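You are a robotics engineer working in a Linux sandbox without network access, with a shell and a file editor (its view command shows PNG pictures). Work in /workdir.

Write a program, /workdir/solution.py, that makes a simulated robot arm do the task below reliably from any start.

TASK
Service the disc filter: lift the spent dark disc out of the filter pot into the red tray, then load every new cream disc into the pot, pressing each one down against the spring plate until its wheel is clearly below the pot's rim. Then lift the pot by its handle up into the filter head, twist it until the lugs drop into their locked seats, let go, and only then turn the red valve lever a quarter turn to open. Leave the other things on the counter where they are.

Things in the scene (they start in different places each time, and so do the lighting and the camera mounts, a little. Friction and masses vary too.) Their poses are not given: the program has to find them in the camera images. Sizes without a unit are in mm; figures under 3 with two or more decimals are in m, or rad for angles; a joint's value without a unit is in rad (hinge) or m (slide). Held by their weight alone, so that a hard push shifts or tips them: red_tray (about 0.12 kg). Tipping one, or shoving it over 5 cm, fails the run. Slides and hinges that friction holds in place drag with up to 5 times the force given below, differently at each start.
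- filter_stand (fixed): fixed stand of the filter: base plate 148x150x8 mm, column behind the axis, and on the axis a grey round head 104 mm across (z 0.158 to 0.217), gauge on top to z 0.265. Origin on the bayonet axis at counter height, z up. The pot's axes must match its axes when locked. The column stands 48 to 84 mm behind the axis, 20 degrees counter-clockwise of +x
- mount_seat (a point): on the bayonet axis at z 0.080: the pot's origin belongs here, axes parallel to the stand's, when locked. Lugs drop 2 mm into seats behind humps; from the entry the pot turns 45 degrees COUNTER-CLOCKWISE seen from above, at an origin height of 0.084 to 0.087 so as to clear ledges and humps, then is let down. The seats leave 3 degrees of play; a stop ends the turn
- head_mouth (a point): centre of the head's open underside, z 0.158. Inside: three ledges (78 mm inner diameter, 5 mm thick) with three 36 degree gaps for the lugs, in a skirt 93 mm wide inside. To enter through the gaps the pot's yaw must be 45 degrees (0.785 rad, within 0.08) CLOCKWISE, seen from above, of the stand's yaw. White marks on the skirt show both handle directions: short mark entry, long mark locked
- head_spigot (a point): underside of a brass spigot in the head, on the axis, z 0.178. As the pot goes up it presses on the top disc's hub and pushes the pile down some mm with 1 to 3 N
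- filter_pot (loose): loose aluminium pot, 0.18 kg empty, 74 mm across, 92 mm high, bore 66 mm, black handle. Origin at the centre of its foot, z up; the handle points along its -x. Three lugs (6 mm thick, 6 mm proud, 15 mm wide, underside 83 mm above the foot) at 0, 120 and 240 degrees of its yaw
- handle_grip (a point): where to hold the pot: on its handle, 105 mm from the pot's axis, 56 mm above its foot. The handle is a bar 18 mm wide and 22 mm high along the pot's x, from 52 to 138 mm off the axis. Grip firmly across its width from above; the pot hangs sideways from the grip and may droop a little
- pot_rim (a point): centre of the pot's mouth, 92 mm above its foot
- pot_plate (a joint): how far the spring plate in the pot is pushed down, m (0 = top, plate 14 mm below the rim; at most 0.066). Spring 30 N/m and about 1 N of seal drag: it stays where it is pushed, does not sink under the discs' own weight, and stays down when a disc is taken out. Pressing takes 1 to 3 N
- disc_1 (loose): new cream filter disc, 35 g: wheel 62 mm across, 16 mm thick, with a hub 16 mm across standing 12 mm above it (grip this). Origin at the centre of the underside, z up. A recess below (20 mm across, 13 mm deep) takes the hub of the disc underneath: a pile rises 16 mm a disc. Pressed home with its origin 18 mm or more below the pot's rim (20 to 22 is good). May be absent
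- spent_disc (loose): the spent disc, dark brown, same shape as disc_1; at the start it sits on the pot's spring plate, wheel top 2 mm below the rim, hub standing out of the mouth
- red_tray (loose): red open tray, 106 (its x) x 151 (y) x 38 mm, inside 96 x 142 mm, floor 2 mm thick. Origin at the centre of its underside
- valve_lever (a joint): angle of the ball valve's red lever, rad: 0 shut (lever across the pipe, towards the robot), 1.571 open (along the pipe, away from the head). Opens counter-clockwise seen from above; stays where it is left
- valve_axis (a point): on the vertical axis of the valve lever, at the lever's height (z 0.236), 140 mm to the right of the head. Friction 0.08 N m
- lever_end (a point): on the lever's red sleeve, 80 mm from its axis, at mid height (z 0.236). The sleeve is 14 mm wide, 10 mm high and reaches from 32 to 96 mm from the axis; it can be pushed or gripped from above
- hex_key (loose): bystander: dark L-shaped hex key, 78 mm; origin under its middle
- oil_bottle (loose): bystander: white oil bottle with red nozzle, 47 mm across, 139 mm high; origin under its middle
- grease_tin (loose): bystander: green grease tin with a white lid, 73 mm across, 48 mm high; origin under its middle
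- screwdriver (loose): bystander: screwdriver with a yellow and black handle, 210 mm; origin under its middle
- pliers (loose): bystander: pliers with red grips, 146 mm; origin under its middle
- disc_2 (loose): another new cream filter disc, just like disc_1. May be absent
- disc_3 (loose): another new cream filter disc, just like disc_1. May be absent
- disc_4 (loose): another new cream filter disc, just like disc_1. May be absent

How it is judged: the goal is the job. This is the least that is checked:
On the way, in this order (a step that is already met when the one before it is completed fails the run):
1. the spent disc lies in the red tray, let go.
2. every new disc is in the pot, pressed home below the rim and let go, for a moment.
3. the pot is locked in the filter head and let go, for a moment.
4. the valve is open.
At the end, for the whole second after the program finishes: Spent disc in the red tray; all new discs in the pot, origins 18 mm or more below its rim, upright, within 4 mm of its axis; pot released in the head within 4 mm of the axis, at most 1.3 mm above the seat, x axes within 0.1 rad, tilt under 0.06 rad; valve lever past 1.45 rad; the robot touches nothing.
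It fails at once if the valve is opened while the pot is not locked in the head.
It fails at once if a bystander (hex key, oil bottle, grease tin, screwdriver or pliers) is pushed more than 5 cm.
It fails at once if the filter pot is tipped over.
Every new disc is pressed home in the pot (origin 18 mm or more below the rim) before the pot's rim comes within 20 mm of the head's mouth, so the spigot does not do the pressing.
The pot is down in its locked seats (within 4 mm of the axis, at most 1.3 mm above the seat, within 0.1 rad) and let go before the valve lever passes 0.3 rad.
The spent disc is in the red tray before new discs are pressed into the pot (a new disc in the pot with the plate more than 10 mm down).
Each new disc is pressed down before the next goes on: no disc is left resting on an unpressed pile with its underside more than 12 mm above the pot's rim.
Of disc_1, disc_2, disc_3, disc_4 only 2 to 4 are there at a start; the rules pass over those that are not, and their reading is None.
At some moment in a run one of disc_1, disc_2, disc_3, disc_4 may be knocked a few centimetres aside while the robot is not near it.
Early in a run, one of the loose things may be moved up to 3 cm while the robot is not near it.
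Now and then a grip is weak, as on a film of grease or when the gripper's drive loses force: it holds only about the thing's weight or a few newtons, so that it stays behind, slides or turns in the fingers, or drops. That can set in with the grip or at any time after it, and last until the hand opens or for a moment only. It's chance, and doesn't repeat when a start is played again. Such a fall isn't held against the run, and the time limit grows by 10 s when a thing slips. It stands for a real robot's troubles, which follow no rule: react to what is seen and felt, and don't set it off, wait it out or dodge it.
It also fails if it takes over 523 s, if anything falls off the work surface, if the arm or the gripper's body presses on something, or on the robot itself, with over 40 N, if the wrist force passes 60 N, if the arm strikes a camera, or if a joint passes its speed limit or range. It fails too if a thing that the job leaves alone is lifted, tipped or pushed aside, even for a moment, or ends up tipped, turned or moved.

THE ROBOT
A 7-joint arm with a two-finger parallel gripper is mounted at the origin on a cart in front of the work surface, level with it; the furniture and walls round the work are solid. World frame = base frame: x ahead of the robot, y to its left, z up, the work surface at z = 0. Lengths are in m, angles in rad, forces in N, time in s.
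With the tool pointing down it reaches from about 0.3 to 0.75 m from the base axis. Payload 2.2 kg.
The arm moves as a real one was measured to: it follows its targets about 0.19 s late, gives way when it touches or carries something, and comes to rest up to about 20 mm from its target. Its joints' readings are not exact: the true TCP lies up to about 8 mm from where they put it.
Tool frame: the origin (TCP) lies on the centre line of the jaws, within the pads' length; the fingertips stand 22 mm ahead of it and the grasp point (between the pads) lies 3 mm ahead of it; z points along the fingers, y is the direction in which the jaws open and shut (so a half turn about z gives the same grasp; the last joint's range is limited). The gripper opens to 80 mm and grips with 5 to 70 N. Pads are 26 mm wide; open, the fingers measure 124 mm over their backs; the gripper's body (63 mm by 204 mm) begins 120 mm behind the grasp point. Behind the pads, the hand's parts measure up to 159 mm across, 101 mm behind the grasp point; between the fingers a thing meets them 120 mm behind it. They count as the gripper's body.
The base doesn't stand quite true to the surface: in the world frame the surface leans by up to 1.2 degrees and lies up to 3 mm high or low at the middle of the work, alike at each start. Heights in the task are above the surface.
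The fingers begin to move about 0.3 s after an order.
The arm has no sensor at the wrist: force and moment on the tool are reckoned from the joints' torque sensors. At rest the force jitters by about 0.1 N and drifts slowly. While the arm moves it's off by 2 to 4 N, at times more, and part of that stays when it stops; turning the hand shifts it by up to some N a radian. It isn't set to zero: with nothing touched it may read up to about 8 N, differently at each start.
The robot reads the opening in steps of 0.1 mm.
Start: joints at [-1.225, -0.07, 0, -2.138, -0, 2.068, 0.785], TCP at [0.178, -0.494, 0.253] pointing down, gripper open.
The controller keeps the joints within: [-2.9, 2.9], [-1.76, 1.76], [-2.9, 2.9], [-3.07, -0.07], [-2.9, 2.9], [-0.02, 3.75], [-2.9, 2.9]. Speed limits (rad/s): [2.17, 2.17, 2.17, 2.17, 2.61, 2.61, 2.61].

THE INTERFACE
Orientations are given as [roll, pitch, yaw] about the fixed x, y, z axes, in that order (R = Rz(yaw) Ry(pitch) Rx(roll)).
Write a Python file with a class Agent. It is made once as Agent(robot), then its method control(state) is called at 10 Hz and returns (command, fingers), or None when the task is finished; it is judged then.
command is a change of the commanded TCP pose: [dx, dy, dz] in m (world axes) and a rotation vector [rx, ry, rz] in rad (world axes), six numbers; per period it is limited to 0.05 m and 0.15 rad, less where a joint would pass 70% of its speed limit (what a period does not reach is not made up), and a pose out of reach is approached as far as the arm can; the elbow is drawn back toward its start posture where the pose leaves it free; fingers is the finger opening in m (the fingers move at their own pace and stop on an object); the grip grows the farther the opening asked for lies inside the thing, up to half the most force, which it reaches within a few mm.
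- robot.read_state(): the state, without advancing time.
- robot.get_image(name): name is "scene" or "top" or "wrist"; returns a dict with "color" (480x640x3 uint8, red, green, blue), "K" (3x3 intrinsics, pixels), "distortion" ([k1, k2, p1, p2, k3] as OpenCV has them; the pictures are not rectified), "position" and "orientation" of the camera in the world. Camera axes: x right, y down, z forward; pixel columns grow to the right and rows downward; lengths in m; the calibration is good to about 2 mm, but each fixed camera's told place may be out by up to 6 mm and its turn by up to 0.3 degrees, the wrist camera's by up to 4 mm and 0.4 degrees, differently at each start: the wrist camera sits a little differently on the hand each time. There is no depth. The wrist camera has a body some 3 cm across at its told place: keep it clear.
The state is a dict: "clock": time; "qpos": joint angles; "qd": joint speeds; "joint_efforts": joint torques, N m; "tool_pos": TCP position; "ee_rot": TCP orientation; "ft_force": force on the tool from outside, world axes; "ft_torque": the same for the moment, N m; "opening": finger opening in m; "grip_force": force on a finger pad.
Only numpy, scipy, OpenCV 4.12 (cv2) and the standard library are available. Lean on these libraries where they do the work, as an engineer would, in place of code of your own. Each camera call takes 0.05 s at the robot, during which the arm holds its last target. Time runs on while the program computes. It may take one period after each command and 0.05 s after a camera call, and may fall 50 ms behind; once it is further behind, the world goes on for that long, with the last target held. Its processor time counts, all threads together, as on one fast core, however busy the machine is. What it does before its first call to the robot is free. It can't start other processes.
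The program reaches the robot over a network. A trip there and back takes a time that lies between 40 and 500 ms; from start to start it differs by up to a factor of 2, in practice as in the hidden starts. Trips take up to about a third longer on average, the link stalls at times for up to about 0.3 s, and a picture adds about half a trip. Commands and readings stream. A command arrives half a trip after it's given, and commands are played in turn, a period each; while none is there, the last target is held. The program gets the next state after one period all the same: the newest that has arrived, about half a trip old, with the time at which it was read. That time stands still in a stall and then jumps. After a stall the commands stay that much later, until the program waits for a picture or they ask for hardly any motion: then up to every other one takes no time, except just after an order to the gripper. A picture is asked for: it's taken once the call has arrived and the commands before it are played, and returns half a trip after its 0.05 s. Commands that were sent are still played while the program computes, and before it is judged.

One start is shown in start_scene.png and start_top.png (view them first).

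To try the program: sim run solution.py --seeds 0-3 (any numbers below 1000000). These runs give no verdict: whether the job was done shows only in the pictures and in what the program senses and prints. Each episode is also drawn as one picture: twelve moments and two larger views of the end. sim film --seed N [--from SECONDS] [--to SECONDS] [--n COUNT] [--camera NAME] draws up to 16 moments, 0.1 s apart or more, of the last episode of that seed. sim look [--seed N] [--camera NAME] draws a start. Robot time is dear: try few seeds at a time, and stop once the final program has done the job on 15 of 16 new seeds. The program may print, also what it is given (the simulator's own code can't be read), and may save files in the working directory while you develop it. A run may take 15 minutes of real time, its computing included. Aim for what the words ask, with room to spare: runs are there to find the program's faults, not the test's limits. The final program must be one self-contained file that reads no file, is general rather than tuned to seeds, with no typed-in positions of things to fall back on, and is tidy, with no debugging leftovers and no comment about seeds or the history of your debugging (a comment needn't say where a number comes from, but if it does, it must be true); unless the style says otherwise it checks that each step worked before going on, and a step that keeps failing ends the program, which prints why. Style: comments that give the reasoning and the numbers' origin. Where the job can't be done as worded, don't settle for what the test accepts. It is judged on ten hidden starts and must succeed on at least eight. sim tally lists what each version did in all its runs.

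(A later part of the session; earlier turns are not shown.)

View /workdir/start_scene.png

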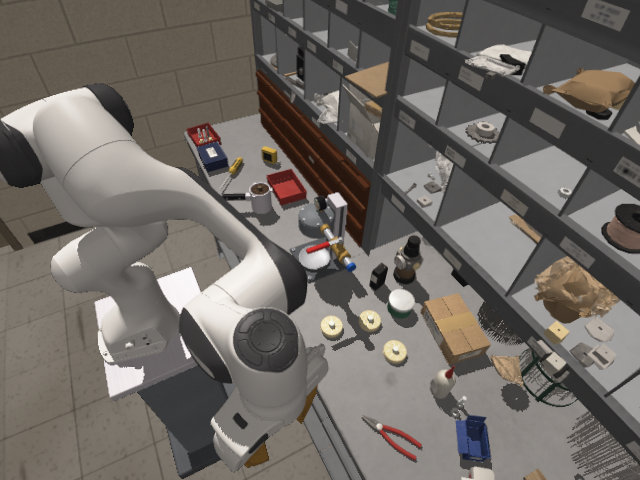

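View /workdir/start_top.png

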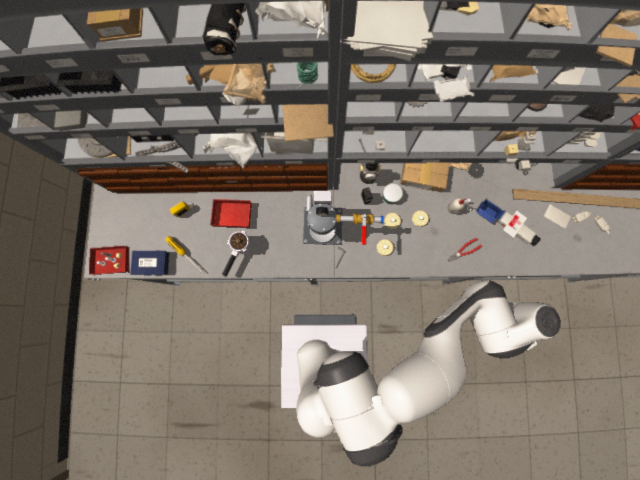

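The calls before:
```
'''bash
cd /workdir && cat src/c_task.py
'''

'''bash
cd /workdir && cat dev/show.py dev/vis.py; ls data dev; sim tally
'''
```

```text

# ------------------------------------------------------------------ choosing a grasp

HUB_OPENING = 0.040     # 12 mm of room to each side of the hub, yet within the wheel's shadow
TIP_GAP = 0.0015        # fingertips over the wheel: as much of the 12 mm hub as is safe to take
TRAVEL_Z = 0.32         # fingertips 33 mm over the gauge, the highest thing on the counter
LANE_Z = 0.185          # the hand's wide parts just clear the gauge; a disc has not far to fall


def grid(x, y, z):
    return np.array(np.meshgrid(x, y, z)).reshape(3, -1).T


# Points on the hand, in the tool frame: fingers at HUB_OPENING, their carriages, body, camera, wrist.
HAND = np.vstack(
    [grid((-.014, .014), (-y, -.02, .02, y), z) for y, z in ((.02, TIP), (.036, -.007), (.05, -.04), (.06, -.07))]
    + [grid((-.025, .025), np.linspace(-.08, .08, 7), -.098),
       grid((-.032, 0, .032), np.linspace(-.102, .102, 9), np.linspace(-.117, -.19, 4)),
       grid((.066, .096), (-.02, .012), (-.15, -.18))]
    + [around(0.055, z, circle(12)) for z in np.linspace(-.2, -.35, 6)])
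# The stand as capsules (end, end, radius): head, gauge, column, riser, pipe, lever.  What the
# description does not give was measured in the pictures and rounded up.
STAND = (((0, 0, .18), (0, 0, .195), .057), ((0, 0, .22), (0, 0, .245), .025),
         ((.062, .015, 0), (.062, .015, .235), .036), ((.06, .048, 0), (.06, .048, .2), .012),
         ((0, 0, .205), (0, -.195, .205), .019), ((0, -.14, .236), (-.09, -.14, .236), .009))
POT = (((0, 0, 0), (0, 0, .075), .046), ((0, 0, HANDLE_Z), (-.13, 0, HANDLE_Z), .015))


def clearance(points, obstacles):
    """Least distance from the points to the shelves and to (pose, capsules) obstacles."""
    least = SHELF_X - points[:, 0].max()
    for T, capsules in obstacles:
        local = apply(inv(T), points)
        for a, b, radius in capsules:
            axis = np.subtract(b, a)
            along = np.clip((local - a) @ axis / (axis @ axis), 0, 1)
            least = min(least, np.linalg.norm(local - a - along[:, None] * axis, axis=1).min() - radius)
    return least


def hub_grasp(disc, yaw, lean):
    """Tool pose with the middle of the fingertips' edge on the hub's axis."""
    hand = turn(yaw - yaw_of(disc)) @ hand_down(0, lean) @ shift(z=-TIP)
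    return disc @ shift(z=WHEEL_H + TIP_GAP + PAD_HALF * np.sin(lean)) @ hand


def plan_hub_grasp(discs, obstacles, liked_yaw):
    """Yaw and lean with which the hand can come down on every one of the given disc poses.

    Leaning costs grip on the hub, so it is only used to get out of the way of something.
    """
    options = []
    for lean in (0.0, 0.15, 0.3, 0.45):
        for yaw in np.radians(np.arange(-105, 196, 15)):
            grasps = [hub_grasp(disc, yaw, lean) for disc in discs]
            way_in = [raised(grasp @ shift(z=-back), up) for grasp in grasps
                      for back, up in ((0, 0), (.04, 0), (.09, 0), (.09, .05), (.09, .12))]
            points = np.vstack([apply(T, HAND) for T in way_in])
            room = min(clearance(points, obstacles), 0.025)
            options.append((0.01 * lean / 0.3 + 0.002 * abs(yaw - liked_yaw) - room, room, yaw, lean, way_in))
    for _, room, yaw, lean, way_in in sorted(options, key=lambda option: option[0]):
        if room > 0.004 and all(Arm.reaches(T) for T in way_in[::2]):
            return yaw, lean
    raise Trouble("there is no room for the hand over the disc")


# ------------------------------------------------------------------ the job

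PRESSED = 0.0215        # a disc's origin below the rim: within the 20 to 22 mm that are asked for
POT_YAW = 1.2           # hand's yaw over the pot: the camera leads on the way in from the discs
LOOK_AHEAD = 0.075      # from this far short of the pot a held disc does not hide it
GRIP_X = -0.090         # on the handle; a little nearer in than its middle eases the pads' load
POT_LEAN = 0.4          # keeps the camera 20 mm off the head, where it sees both skirt and pot
CARRY_Z = 0.030         # the pot's foot clears the dish on the base plate, and no more
TWIST_Z = 0.0855        # middle of the 0.084 to 0.087 at which the lugs run free
EMPTY = 0.003           # the soft pads give 8 mm on a hub at full force; shut on nothing they read 0.4
FIRM = 15               # N; a sound grip reads 35
FREE, UPRIGHT_ONLY = np.ones(6), np.array([0, 0, 1, 1, 1, 0])


class Slipped(Trouble):
    """What the hand held is gone."""


class Blocked(Trouble):
    """The hand has met more resistance than the step should cost."""


class Agent:
    """The job is one generator that yields the tool's reference pose, period by period."""

    def __init__(self, robot):
        self.robot = robot
        self.arm = Arm()
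        self.fingers = OPEN
        self.axes = FREE
        self.width = None           # of what is being held, while its loss is to be noticed
        self.steps = self.job()

    def control(self, state):
        self.arm.sense(state)
        try:
            return self.arm.step(next(self.steps), self.axes), self.fingers
        except StopIteration:
            return None

    def say(self, text):
        print(f"[{self.arm.state['clock']:5.1f} s] {text}")

    def job(self):
        try:
            yield from self.retry("survey", self.survey, 3)
            yield from self.retry("taking out the spent disc", self.remove_spent, 4)
            while self.loaded < self.total:
                yield from self.retry(f"loading disc {self.loaded + 1} of {self.total}", self.load_disc, 5)
            yield from self.retry("locking the pot", self.lock_pot, 5)
            yield from self.retry("opening the valve", self.open_valve, 4)
            self.say("the filter is serviced")
        except GiveUp as reason:
            self.say(f"giving up: {reason}")
        yield from self.hold(5)

    def retry(self, name, step, tries):
        """Runs a step that ends with its own check.  Each try starts from what it sees."""
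        for attempt in range(tries):
            try:
                yield from step(attempt)
                self.say(f"{name}: done")
                return
            except Trouble as trouble:
                self.say(f"{name}: {trouble}")
                self.width = None
                self.relax()
        raise GiveUp(f"{name} failed {tries} times")

    # -------------------------------------------------------------- moving

    def hold(self, periods):
        for _ in range(periods):
            yield from self.follow([self.arm.reference])

    def follow(self, references, limit=None):
        """Passes references on while watching the grip and, if given, a limit on the rise in force."""
        forces = deque([self.arm.state["ft_force"]] * 3, maxlen=3)
        start = forces[0]
        for T in references:
            yield T
            forces.append(self.arm.state["ft_force"])
            if self.width and self.arm.state["opening"] < EMPTY:
                self.width = None
                raise Slipped("it has slipped out of the fingers")
            if limit and np.linalg.norm(np.mean(forces, axis=0) - start) > limit:
                raise Blocked("the way is blocked")

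    def path(self, *poses, speed=0.25, spin=0.9):
        """References through the poses.  No coordinate overshoots a waypoint, speed builds up and
        dies down over 0.5 s, and it is cut wherever a joint would pass 40 % of its limit."""
        points = np.array([coordinates(T) for T in (self.arm.reference, *poses)])
        legs = np.diff(points, axis=0)
        times = np.maximum(np.linalg.norm(legs[:, :3], axis=1) / speed, np.linalg.norm(legs[:, 3:], axis=1) / spin)
        times = np.r_[0, np.cumsum(times + 1e-3)]
        curve = PchipInterpolator(times, points)

        def poses_at(moments):
            return [pose_rpy(c[:3], c[3:]) for c in curve(moments)]

        moments = np.linspace(0, times[-1], int(np.ceil(times[-1] / PERIOD)) + 1)
        periods = np.r_[0, np.cumsum(np.maximum(self.arm.speed_shares(poses_at(moments[1:])) / 0.4, 1))]
        count = int(np.ceil(periods[-1]))
        progress = np.cumsum(np.convolve(np.ones(count), np.ones(5))) / (5 * count)
        return poses_at(np.interp(progress * periods[-1], periods, moments))

    def move(self, *poses, **rates):
        yield from self.follow(self.path(*poses, **rates))

    def settled(self, tolerance, patience=35):
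        """Holds the reference until the arm rests within tolerance of it, or patience runs out."""
        good = 0
        for _ in range(patience):
            yield self.arm.reference
            error = difference(self.arm.reference, self.arm.tool) * self.axes
            near = np.linalg.norm(error[:3]) < tolerance and np.linalg.norm(error[3:]) < 10 * tolerance
            good = good + 1 if near and np.abs(self.arm.state["qd"]).max() < 0.06 else 0
            if good == 3:
                return

    def settle(self, tolerance):
        yield from self.follow(self.settled(tolerance))

    def push(self, T, limit, speed=0.012, tolerance=0.0007):
        """A slow move into contact.  The force reading wanders by up to 4 N: limits allow for that."""
        try:
            yield from self.follow(chain(self.path(T, speed=speed), self.settled(tolerance, 50)), limit)
        except Blocked:
            self.relax()
            raise

    def relax(self):
        """Drops the stretch that was built up against a contact."""
        self.arm.bias = np.zeros(6)
        self.axes = FREE

    def travel(self, T):
        """Takes the empty hand to T over the top of everything, straight up and straight down."""
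        out, over = (raised(X, max(TRAVEL_Z - X[2, 3], 0)) for X in (self.arm.reference, T))
        middle = (coordinates(out) + coordinates(over)) / 2
        middle[0] = min(middle[0], SHELF_X - 0.25)      # the hand swings round well off the shelves
        yield from self.move(out, pose_rpy(middle[:3], middle[3:]), over, T)
        yield from self.arrive()

    def arrive(self):
        """Ends a fast move in free air: nothing is approached before the arm is where it should be."""
        for _ in range(4):
            yield from self.settle(0.006)
            error = difference(self.arm.reference, self.arm.tool)
            if np.linalg.norm(error[:3]) < 0.006 and np.linalg.norm(error[3:]) < 0.06:
                if np.linalg.norm(self.arm.bias * [1, 1, 1, .1, .1, .1]) > 0.005:
                    self.arm.rebase()
                return
            self.arm.rebase()
        raise GiveUp("the arm does not reach its target")

    def grip(self, width):
        """Shuts the fingers as hard as they go, 35 N, and checks the force and where they stop."""
        self.fingers = 0.0
        for _ in range(30):
            yield from self.hold(1)
            if self.arm.state["opening"] < width + 0.002:
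                break
        yield from self.hold(5)
        opening, force = self.arm.state["opening"], self.arm.state["grip_force"]
        if not EMPTY < opening < width + 0.002 or force < FIRM:
            yield from self.let_go(HUB_OPENING)
            raise Trouble(f"the fingers closed to {1000 * opening:.1f} mm with {force:.0f} N")
        self.width = width

    def let_go(self, opening):
        self.width, self.fingers = None, opening
        self.arm.load = (0.0, np.zeros(3))
        for _ in range(25):
            yield from self.hold(1)
            if self.arm.state["opening"] > opening - 0.004:
                return

    # -------------------------------------------------------------- looking

    def look(self):
        """A wrist picture, once the arm's lag of 0.19 s has died away."""
        yield from self.hold(3)
        view = View(self.robot.get_image("wrist"))
        self.arm.sense(self.robot.read_state())
        view.tool = view.camera @ inv(self.told_mount)
        view.camera = view.tool @ self.mount
        view.hide_fingers(self.arm.state["opening"])
        return view

    def look_from_top(self):
        return View(self.robot.get_image("top"))

    def park(self):
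        """Swings the arm to the nearer side, out of the top camera's way."""
        side = 1 if self.arm.tool[1, 3] > 0 else -1
        yield from self.travel(shift(0.2, side * 0.45, TRAVEL_Z) @ hand_down(side * 1.0))
        yield from self.hold(4)

    def calibrate(self):
        """The fingers are in the picture and their size is known: that tells where the camera is."""
        view, tool = View(self.robot.get_image("wrist")), self.arm.tool
        outline = partial(finger_outline, min(self.arm.state["opening"], OPEN))
        found = fit([view], outline, slide_search(view, outline, tool, 0.008)[0], spread(0.004, 0.004, 0, 0.007), tool)
        if found.support < 0.7:
            raise Trouble("the fingers are not clear in the wrist picture")
        self.told_mount, self.mount = inv(tool) @ view.camera, inv(found.pose) @ view.camera

    def measure(self, what, views, outline, T, ways, search=0.0, least=0.5, prior=None):
        """A part's pose from its outline, sought within `search` of T."""
        if search:
            T = slide_search(views[0], outline, T, search)[0]
        found = fit(views, outline, T, ways, prior)
        if found.support < least or found.count < 20:
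            raise Trouble(f"{what} is not where it should be")
        return found.pose

    def measure_pot(self, views):
        """Updates the pot's pose; it may have been pushed since it was last seen."""
        start = handle_yaw(views[0], slide_search(views[0], rim_outline, self.pot, 0.045)[0])
        ways = spread(0.005, 0.003, 0, 0.08)
        self.pot = self.measure("the pot", views, pot_outline, start, ways, least=0.45)

    def over_pot(self, yaw, ahead=0.0):
        """Hand pose for a look at the pot, with the fingertips 45 mm over its rim."""
        return upright(self.pot[:3, 3], yaw) @ shift(-ahead, 0, RIM + TIP + 0.045) @ hand_down(0)

    def survey(self, attempt):
        if attempt:
            yield from self.park()
        yield from self.settle(0.02)
        self.calibrate()
        top = self.look_from_top()
        self.stand, self.tray = find_stand(top), find_tray(top)
        self.pot = handle_yaw(top, upright(find_spent(top, RIM)))
        self.loaded, self.total = 0, len(find_discs(top))
        if not self.total:
            raise Trouble("no new discs in the top picture")
        self.fingers = OPEN
        # From here the camera is over the stand's front and sees head, base plate and lever.
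        yield from self.travel(self.stand @ shift(-0.115, -0.075, TRAVEL_Z + 0.01) @ hand_down(0, 0.3))
        view = yield from self.look()
        starts = [slide_search(view, stand_outline, self.stand @ turn(a), 0.025) for a in np.linspace(-0.06, 0.06, 7)]
        self.stand = self.measure("the stand", [view], stand_outline, max(starts, key=lambda s: s[1])[0],
                                  spread(0.005, 0.006, 0.008, 0.03), least=0.45)

    # -------------------------------------------------------------- discs
< truncated lines 314-316 >
...es down on a hub, grips it, and lifts it clear.  Returns nothing if all went well."""
        self.fingers = HUB_OPENING
        yield from self.move(grasp @ shift(z=-0.014), speed=0.1)
        yield from self.settle(0.003)
        yield from self.push(grasp, limit=9, speed=0.02, tolerance=0.001)
        yield from self.grip(2 * HUB_R)
        self.relax()

    def take_from_counter(self, place, outline, later=()):
        """Picks up the disc that the top camera saw at `place`.  Returns its pose in the hand."""
        disc = upright(place + (0, 0, self.pot[2, 3]))
        obstacles = [(self.stand, STAND), (self.pot, POT)]
        yaw, lean = plan_hub_grasp([disc, *later], obstacles, 0.0)
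        self.fingers = HUB_OPENING
        yield from self.travel(hub_grasp(disc, yaw, lean) @ shift(z=-0.09))
        view = yield from self.look()
        found = self.measure("the disc", [view], outline, disc, spread(0.01, 0.006, 0.01), search=0.055, least=0.6)
        if np.linalg.norm(found[:2, 3] - disc[:2, 3]) > 0.02:
            raise Trouble("the disc has moved since the top picture")
        grasp = hub_grasp(found, yaw, lean)
        yield from self.take(grasp)
        return inv(self.arm.tool) @ upright(found[:3, 3], yaw)

    def remove_spent(self, attempt):
        in_tray = self.tray @ shift(z=0.002)
        place = self.pot[:3, 3] * (1, 1, 0)
        if attempt:
            yield from self.park()
            top = self.look_from_top()
            self.tray = find_tray(top)
            place = find_spent(top, RIM)
        if np.linalg.norm(place[:2] - self.pot[:2, 3]) < 0.035 or not attempt:
            held = yield from self.take_from_pot(place, in_tray)
        else:
            place = find_spent(top, WHEEL_H)
            if self.lies_in_tray(place):
                return
            held = yield from self.take_from_counter(place, spent_outline, [in_tray])
        yaw = yaw_of(self.arm.tool @ held)

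        def hand_at(p, z):
            return upright((*p[:2], self.pot[2, 3] + z), yaw) @ inv(held)

        over_rim = RIM + 0.018
        yield from self.move(hand_at((self.arm.reference @ held)[:3, 3], over_rim), speed=0.05)
        yield from self.move(hand_at(self.tray[:3, 3], over_rim), speed=0.15)
        view = yield from self.look()
        view.hide(view.project(apply(view.tool @ held, np.vstack([around(WHEEL_R, z, circle(24)) for z in (0, WHEEL_H)]))))
        self.tray = self.measure("the tray", [view], tray_outline, raised(self.tray, self.pot[2, 3] - self.tray[2, 3]),
                                 spread(0.01, 0.002, 0, 0.1), search=0.045, least=0.25)
        # The hand may have let the disc slide down a little: stop 4 mm over the tray's floor.
        yield from self.move(hand_at(self.tray[:3, 3], 0.055), speed=0.1)
        yield from self.move(hand_at(self.tray[:3, 3], 0.006), speed=0.05)
        yield from self.settle(0.002)
        yield from self.let_go(HUB_OPENING)
        yield from self.move(self.arm.reference @ shift(z=-0.1))
        view = yield from self.look()
        found = fit([view], partial(disc_outline, channel="red", sign=-1), slide_search(
            view, partial(disc_outline, channel="red", sign=-1), self.tray @ shift(z=0.002), 0.04)[0], spread(0.01, 0.003))
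        if found.support < 0.4 or not self.lies_in_tray(found.pose[:3, 3]):
            raise Trouble("the spent disc is not to be seen in the tray")

    def lies_in_tray(self, p):
        """The tray's inside leaves the wheel's centre 17 and 40 mm of room; 8 more for the cameras."""
        return np.all(np.abs(apply(inv(self.tray), p)[:2]) < (0.025, 0.048))

    def take_from_pot(self, place, in_tray):
        """Measures the pot from two sides, then takes the spent disc, which sits 2 mm below the rim."""
        self.pot = upright((*place[:2], self.stand[2, 3]), yaw_of(self.pot))
        yaw, lean = plan_hub_grasp([self.pot @ shift(z=RIM - 0.018), in_tray], [(self.stand, STAND)], 2.4)
        self.fingers = OPEN
        yield from self.travel(self.over_pot(yaw, LOOK_AHEAD - 0.01))
        views = [(yield from self.look())]
        self.measure_pot(views)
        yield from self.move(self.over_pot(yaw), speed=0.12)
        views.append((yield from self.look()))
        self.measure_pot(views)
        disc = upright(apply(self.pot, (0, 0, RIM - 0.018)), yaw)
        yield from self.take(hub_grasp(disc, yaw, lean))
        return inv(self.arm.tool) @ disc

    def discs_on_counter(self):
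        """Places of the new discs, without the one that may show in the pot."""
        top = self.look_from_top()
        in_pot = top.on_plane(top.project([apply(self.pot, (0, 0, RIM))]), WHEEL_H)[0]
        return [p for p in find_discs(top) if np.linalg.norm((p - in_pot)[:2]) > 0.035]

    def load_disc(self, attempt):
        if attempt:
            yield from self.park()
        places = self.discs_on_counter()
        if len(places) + self.loaded < self.total and not attempt:
            yield from self.park()
            places = self.discs_on_counter()
        self.total = max(self.total, self.loaded + len(places)) if not self.loaded else self.total
        if not places:
            raise Trouble("no new disc is to be seen on the counter")
        held = yield from self.take_from_counter(min(places, key=lambda p: p[0]), disc_outline)
        yield from self.carry_to_pot(held)
        yield from self.insert(held)
        yield from self.check_pile()
        self.loaded += 1

    def carry_to_pot(self, held):
        """Low along the front of the stand, so that a disc that slips out lands flat and in reach."""
        def hand_at(p, yaw):
            T = upright((*p[:2], 0), yaw) @ inv(held)
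            return raised(T, LANE_Z - T[2, 3])

        out = self.arm.reference @ shift(z=-0.09)
        way = [out, raised(out, LANE_Z - out[2, 3])]
        x, y, _ = apply(inv(self.stand), way[0][:3, 3])
        lane = -0.096 - PAD_HALF - 0.024        # 24 mm between the fingers and the lever's tip
        if y < VALVE[1] + 0.03:
            if x > lane + 0.02:
                way.append(hand_at(apply(self.stand, (lane + 0.02, min(y, -0.28), 0)), yaw_of(way[0])))
            way.append(hand_at(apply(self.stand, (lane, max(y, VALVE[1] - 0.07), 0)), 0))
            way.append(hand_at(apply(self.stand, (lane, VALVE[1] + 0.06, 0)), 0))
        if y < 0.06:
            way.append(hand_at(apply(self.stand, (lane + 0.01, 0.08, 0)), 0.5))
        # The disc's underside passes 14 mm over the hub that stands out of the pot.
        yield from self.move(self.arm.reference @ shift(z=-0.02), speed=0.06)
        yield from self.move(*way, upright(self.pot[:3, 3], POT_YAW) @ shift(-LOOK_AHEAD, 0, RIM + 0.021) @ inv(held), speed=0.2)

    def insert(self, held):
        """Sets the held disc into the pot and presses it home with the fingertips."""
        for _ in range(3):
            yield from self.arrive()
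            view = yield from self.look()
            held = inv(view.tool) @ self.measure("the held disc", [view], disc_outline, view.tool @ held,
                                                 spread(0.003, 0.004, 0.03), search=0.008)
            view.hide(view.project(apply(view.tool @ held, np.vstack([around(WHEEL_R, z, circle(24)) for z in (0, WHEEL_H)]))))
            self.measure_pot([view])
            aim = np.zeros(3)
            if self.loaded:
                # The bore and the hub below each leave 2 mm: go halfway between their centres.
                below = fit([view], hub_outline, slide_search(view, hub_outline, self.pot @ shift(z=RIM - PRESSED), 0.004)[0],
                            spread(0.002, 0.0005))
                aim = np.clip(apply(inv(self.pot), below.pose[:3, 3]) / 2, -0.001, 0.001) * (1, 1, 0) * (below.support > 0.6)
            mouth = upright(apply(self.pot, aim + (0, 0, RIM)), POT_YAW)
            yield from self.move(mouth @ shift(z=0.019) @ inv(held), speed=0.08)
            yield from self.move(mouth @ shift(z=0.012) @ inv(held), speed=0.012)
            yield from self.settle(0.0006)
            try:
                self.width, self.axes = None, UPRIGHT_ONLY
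                yield from self.push(mouth @ shift(z=-0.009) @ inv(held), limit=12, tolerance=0.002)
                break
            except Blocked:
                self.say("the disc has caught on the way in")
                yield from self.move(mouth @ shift(z=0.021) @ inv(held), speed=0.04)
                self.width = 2 * HUB_R
                yield from self.move(mouth @ shift(-LOOK_AHEAD, 0, 0.021) @ inv(held), speed=0.1)
        else:
            raise GiveUp("the disc will not go into the pot")
        yield from self.press()

    def press(self):
        """With the jaws loose round the hub, the fingertips alone set the depth, however it was held."""
        self.axes = UPRIGHT_ONLY
        yield from self.let_go(0.026)
        depth = lowest_tip(self.arm.reference) - apply(self.pot, (0, 0, RIM - PRESSED + WHEEL_H))[2]
        yield from self.push(raised(self.arm.reference, -depth), limit=14, speed=0.008)
        self.relax()
        yield from self.move(raised(self.arm.reference, 0.02), speed=0.05)

    def check_pile(self):
        """Two views 65 mm apart give the top disc's depth under the rim."""
        self.fingers = OPEN
        views = []
        for ahead in (0.0, LOOK_AHEAD - 0.01):
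            yield from self.move(self.over_pot(POT_YAW, ahead), speed=0.12)
            views.insert(0, (yield from self.look()))
        self.measure_pot(views)
        disc = self.measure("the top disc", views, stacked_outline, self.pot @ shift(z=RIM - PRESSED), spread(0.003, 0.006, 0.02), search=0.004)
        x, y, z = apply(inv(self.pot), disc[:3, 3])
        self.say(f"the top disc is {1000 * (RIM - z):.1f} mm below the rim, {1000 * np.hypot(x, y):.1f} mm off the axis")

    # -------------------------------------------------------------- the pot

    def lock_pot(self, attempt):
        grasp = shift(GRIP_X, 0, HANDLE_Z) @ hand_down(0, POT_LEAN) @ shift(z=-GRASP_POINT)
        self.fingers = 0.05
        yield from self.move(raised(self.arm.reference, 0.03), self.pot @ grasp @ shift(z=-0.11), self.pot @ grasp @ shift(z=-0.07))
        yield from self.arrive()
        self.measure_pot([(yield from self.look())])
        yield from self.move(self.pot @ grasp @ shift(z=-0.02), speed=0.08)
        yield from self.push(self.pot @ grasp, limit=9, speed=0.02, tolerance=0.001)
        yield from self.grip(0.018)
        view = yield from self.look()
        self.pot = self.measure("the pot", [view], pot_outline, self.pot, spread(0.003, 0.0005, 0, 0.03), least=0.4)
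        held = inv(view.tool) @ self.pot
        self.arm.load = (9.81 * (0.18 + 0.035 * self.total), apply(held, (-0.012, 0, 0.05)))
        yield from self.move(raised(self.pot, CARRY_Z) @ inv(held), speed=0.03)
        entry = self.stand @ turn(ENTRY_YAW)
        yield from self.move(entry @ shift(-0.125, 0, CARRY_Z) @ inv(held), speed=0.12)
        yield from self.arrive()
        held = yield from self.measure_held_pot(held)
        yield from self.move(entry @ shift(z=CARRY_Z) @ inv(held), entry @ shift(z=0.056) @ inv(held), speed=0.06)
        yield from self.settle(0.001)
        view = yield from self.look()
        self.stand = self.measure("the head", [view], stand_outline, self.stand, spread(0.003, 0.002, 0.005, 0.01), search=0.006, least=0.3)
        entry = self.stand @ turn(ENTRY_YAW)
        yield from self.move(entry @ shift(z=0.060) @ inv(held), speed=0.012)
        yield from self.settle(0.0006)
        self.axes = UPRIGHT_ONLY
        yield from self.push(entry @ shift(z=TWIST_Z) @ inv(held), limit=12, speed=0.01)
        yield from self.look()
        turns = [self.stand @ turn(a) @ shift(z=TWIST_Z) @ inv(held) for a in np.linspace(ENTRY_YAW, LOCKED_YAW + 0.025, 12)[1:]]
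        yield from self.follow(self.path(*turns, spin=0.14), limit=15)
        yield from self.hold(10)
        yield from self.look()
        self.axes = np.zeros(6)
        self.arm.load = (0.0, np.zeros(3))
        yield from self.move(raised(self.arm.reference, SEAT - TWIST_Z), speed=0.006)
        yield from self.hold(10)
        yield from self.let_go(0.05)
        self.relax()
        yield from self.move(self.arm.reference @ shift(z=-0.05), speed=0.06)
        view = yield from self.look()
        pot = self.measure("the handle", [view], handle_outline, self.stand @ turn(LOCKED_YAW) @ shift(z=SEAT), spread(0.001, 0.003, 0.01, 0.1))
        self.say(f"pot {difference(inv(self.stand @ turn(LOCKED_YAW)) @ pot, shift(z=SEAT)).round(4)}")

    def measure_held_pot(self, held):
        """The pot's pose in the hand.  It can only have turned, or slid a little, between the pads."""
        view = yield from self.look()
        pivot = shift(GRIP_X, 0, HANDLE_Z)

        def outline(eye):
            return moved(pot_outline(apply(pivot, eye)), inv(pivot))

        found = self.measure("the held pot", [view], outline, view.tool @ held @ pivot, [.001, .001, .0003, .004, .06, .01], least=0.4)
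        self.say(f"droop {difference(inv(view.tool @ held @ pivot) @ found, np.eye(4)).round(4)}")
        return inv(view.tool) @ found @ inv(pivot)

    # -------------------------------------------------------------- the valve

    def lever_angle(self, view):
        axis = self.stand @ shift(*VALVE)
        start = max((slide_search(view, lever_outline, axis @ turn(a), 0.004) for a in np.arange(-0.1, 1.75, 0.05)),
                    key=lambda s: s[1])[0]
        lever = self.measure("the lever", [view], lever_outline, start, spread(0.002, 0.001, 0, 0.05), least=0.4)
        return yaw_of(inv(axis) @ lever), lever

    def open_valve(self, attempt):
        axis = self.stand @ shift(*VALVE)
        # The fingertips reach 3 mm below the sleeve, and so stay over the pipe at the end.
        grasp = shift(-0.08, 0, TIP - 0.008) @ hand_down(0)
        lookout = axis @ turn(np.pi / 4) @ shift(-0.1, 0, 0.13) @ hand_down(0)
        self.fingers = 0.05
        yield from self.travel(lookout)
        angle, lever = self.lever_angle((yield from self.look()))
        yield from self.move(raised(lever @ grasp, 0.04), speed=0.15)
        yield from self.push(lever @ grasp, limit=9, speed=0.04, tolerance=0.0015)
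        yield from self.grip(0.014)
        axis = lever @ turn(-angle)
        self.axes = UPRIGHT_ONLY
        turns = [axis @ turn(a) @ grasp for a in np.linspace(angle, np.pi / 2 + 0.03, 16)[1:]]
        yield from self.follow(self.path(*turns, spin=0.4), limit=22)
        self.axes = FREE
        yield from self.follow(self.settled(0.003, 25), limit=10)
        yield from self.let_go(0.05)
        self.relax()
        yield from self.move(raised(self.arm.reference, 0.06), lookout, speed=0.15)
        angle, _ = self.lever_angle((yield from self.look()))
        self.say(f"the lever stands at {angle:.2f} rad")
        if angle < 1.5:
            raise Trouble("the valve is not fully open")
```

```text
import sys; sys.path.insert(0,'/workdir/dev')
from lib import *
L=pickle.load(open('/workdir/data/r_%s.pkl'%sys.argv[1],'rb')); mode=sys.argv[2]
t0,t1=(float(sys.argv[3]),float(sys.argv[4])) if len(sys.argv)>3 else (0,1e9)
if mode in('fits','list'):
    T=[]
    for t,name,T0,T1,sup,cnt,vis,*_ in L['fits']:
        if not t0<=t<=t1: continue
        print('%5.1f %-16s'%(t,name),(T1[:3,3]*1e3).round(1),Rot.from_matrix(T1[:3,:3]).as_euler('xyz').round(3),'d',((T1-T0)[:3,3]*1e3).round(1),'%.2f'%sup,cnt)
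        for vid,px,ok in vis[-1:]:
            im=L['views'][vid][0]['color']; 
            if not len(px): continue
            c=(px.min(0)+px.max(0))/2; w=max(np.ptp(px,axis=0).max()+40,120); s=470/w
            o=cv2.warpAffine(im,np.array([[s,0,235-s*c[0]],[0,s,235-s*c[1]]]),(470,470),flags=cv2.INTER_CUBIC)
            for p,k in zip(px,ok): cv2.circle(o,tuple(((p-c)*s+235).round().astype(int)),1,(0,255,0) if k else (255,0,255),-1)
            cv2.putText(o,'%.0f %s'%(t,name),(3,15),0,.55,(0,255,255),2); T.append(o)
    if mode=='fits':
        T=T[:16]; T+=[T[0]*0]*(-len(T)%4); save('/tmp/a.png',np.vstack([np.hstack(T[i:i+4]) for i in range(0,len(T),4)]))
if mode=='views':
    T=[cv2.putText(v[0]['color'].copy(),'%.0f'%v[4],(3,20),0,.7,(0,255,255),2) for v in L['views'] if t0<=v[4]<=t1][:12]
    T+=[T[0]*0]*(-len(T)%3); save('/tmp/a.png',np.vstack([np.hstack(T[i:i+3]) for i in range(0,len(T),3)]))
if mode=='log':
    n=int(sys.argv[5]) if len(sys.argv)>5 else 4
    for k,(st,T,b,f,name,c) in enumerate(L['log']):
        if t0<=st['clock']<=t1 and k%n==0:
            print('%5.1f'%st['clock'],(T[:3,3]*1e3).round(1),'e',((st['tool_pos']-T[:3,3])*1e3).round(1),(Rot.from_matrix(RM(st['ee_rot'])@T[:3,:3].T).as_rotvec()*1e3).round().astype(int),'b',(b[:3]*1e3).round(1),'F',st['ft_force'].round(1),'%.1f %.0f'%(st['opening']*1e3,st['grip_force']),name[-28:])
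import sys,glob,time; sys.path.insert(0,'/workdir/dev')
from lib import *
exec(open('/workdir/src/a_base.py').read()+open('/workdir/src/b_vision.py').read())
def draw(view,items,box=None,s=2):
    im=cv2.resize((view.rgb*(.6+.4*view.free[...,None])).astype('u1'),None,fx=s,fy=s,interpolation=cv2.INTER_CUBIC); allp=[]
    for outline,T in items:
        P,px,n,ch,sg=visible_edges(view,outline,T)
        if not len(P): continue
        off,w=nearest_edges(view,px,n,ch,sg,1.5); allp.append(px)
        for p,o,ww in zip(px,off,w): cv2.circle(im,tuple(((p+.5)*s-.5).round().astype(int)),1,(0,255,0) if ww>0 and abs(o)<1 else (255,0,255),-1)
    if box:
        c=(np.vstack(allp).min(0)+np.vstack(allp).max(0))/2*s if allp else np.array([320.,240])*s
        im=cv2.getRectSubPix(im,(box,box),tuple(c.round()+.5))
    return im
def sheet(T,n,p='/tmp/a.png'):
    T=list(T)+[T[0]*0]*(-len(T)%n); save(p,np.vstack([np.hstack(T[i:i+n]) for i in range(0,len(T),n)]))
def calib(shot,st):
    v=View(shot); tool=pose_rpy(st['tool_pos'],st['ee_rot']); told=inv(tool)@v.camera; o=partial(finger_outline,min(st['opening'],.08))
    T,_=slide_search(v,o,tool,.008); f=fit([v],o,T,[.004,.004,.004,0,0,.007],prior=tool)
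    return told,inv(f.pose)@v.camera,f,v,o
def wview(shot,told,mount,op=.08):
    v=View(shot); v.tool=v.camera@inv(told); v.camera=v.tool@mount
    v.hide_fingers(op); return v
data:
c0.pkl
c1.pkl
p0.pkl
p1.pkl
p2_-19.pkl
p2_-8.pkl
p3_-262.pkl
r_226835.pkl
r_234626.pkl
s_224403.pkl
s_225606.pkl
s_226225.pkl
s_226835.pkl
s_227397.pkl
s_229978.pkl
s_231461.pkl
s_234626.pkl
s_236525.pkl
s_239493.pkl
s_249893.pkl
s_250173.pkl
s_250343.pkl
s_251173.pkl
s_251711.pkl
s_252041.pkl

dev:
_run.py
bundle.py
dbg.py
fitarm.py
fitnull.py
lib.py
p0.py
p1.py
p2.py
p3.py
run.sh
show.py
t_ctrl.py
touch.py
vis.py
version 1, dev/p0.py: 1 runs, on seeds 0; peak wrist force 0 N, highest fall 0 mm, largest shift of a thing to be left alone 6 mm
version 2, dev/p0.py: 16 runs, on seeds 0-15; peak wrist force 0 N, highest fall 0 mm, largest shift of a thing to be left alone 7 mm
version 3, dev/p1.py: 1 runs, on seeds 0; peak wrist force 2 N, highest fall 0 mm, largest shift of a thing to be left alone 6 mm
version 4, dev/p2.py: 2 runs, on seeds 1-2; peak wrist force 1 N, highest fall 0 mm, largest shift of a thing to be left alone 6 mm
version 5, dev/p3.py: 1 runs, on seeds 11; peak wrist force 2 N, highest fall 0 mm, largest shift of a thing to be left alone 6 mm
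version 6, dev/_run.py: 1 runs, on seeds 4; peak wrist force 1 N, highest fall 0 mm, largest shift of a thing to be left alone 6 mm
version 7, dev/_run.py: 1 runs, on seeds 6; peak wrist force 1 N, highest fall 0 mm, largest shift of a thing to be left alone 6 mm
version 8, dev/_run.py: 1 runs, on seeds 5; peak wrist force 2 N, highest fall 0 mm, largest shift of a thing to be left alone 6 mm
version 9, dev/_run.py: 2 runs, on seeds 5-6; peak wrist force 60 N, highest fall 0 mm, largest shift of a thing to be left alone 11 mm
version 10, dev/_run.py: 2 runs, on seeds 5-6; peak wrist force 38 N, highest fall 3 mm, largest shift of a thing to be left alone 6 mm
The program as it stands hasn't run.
```

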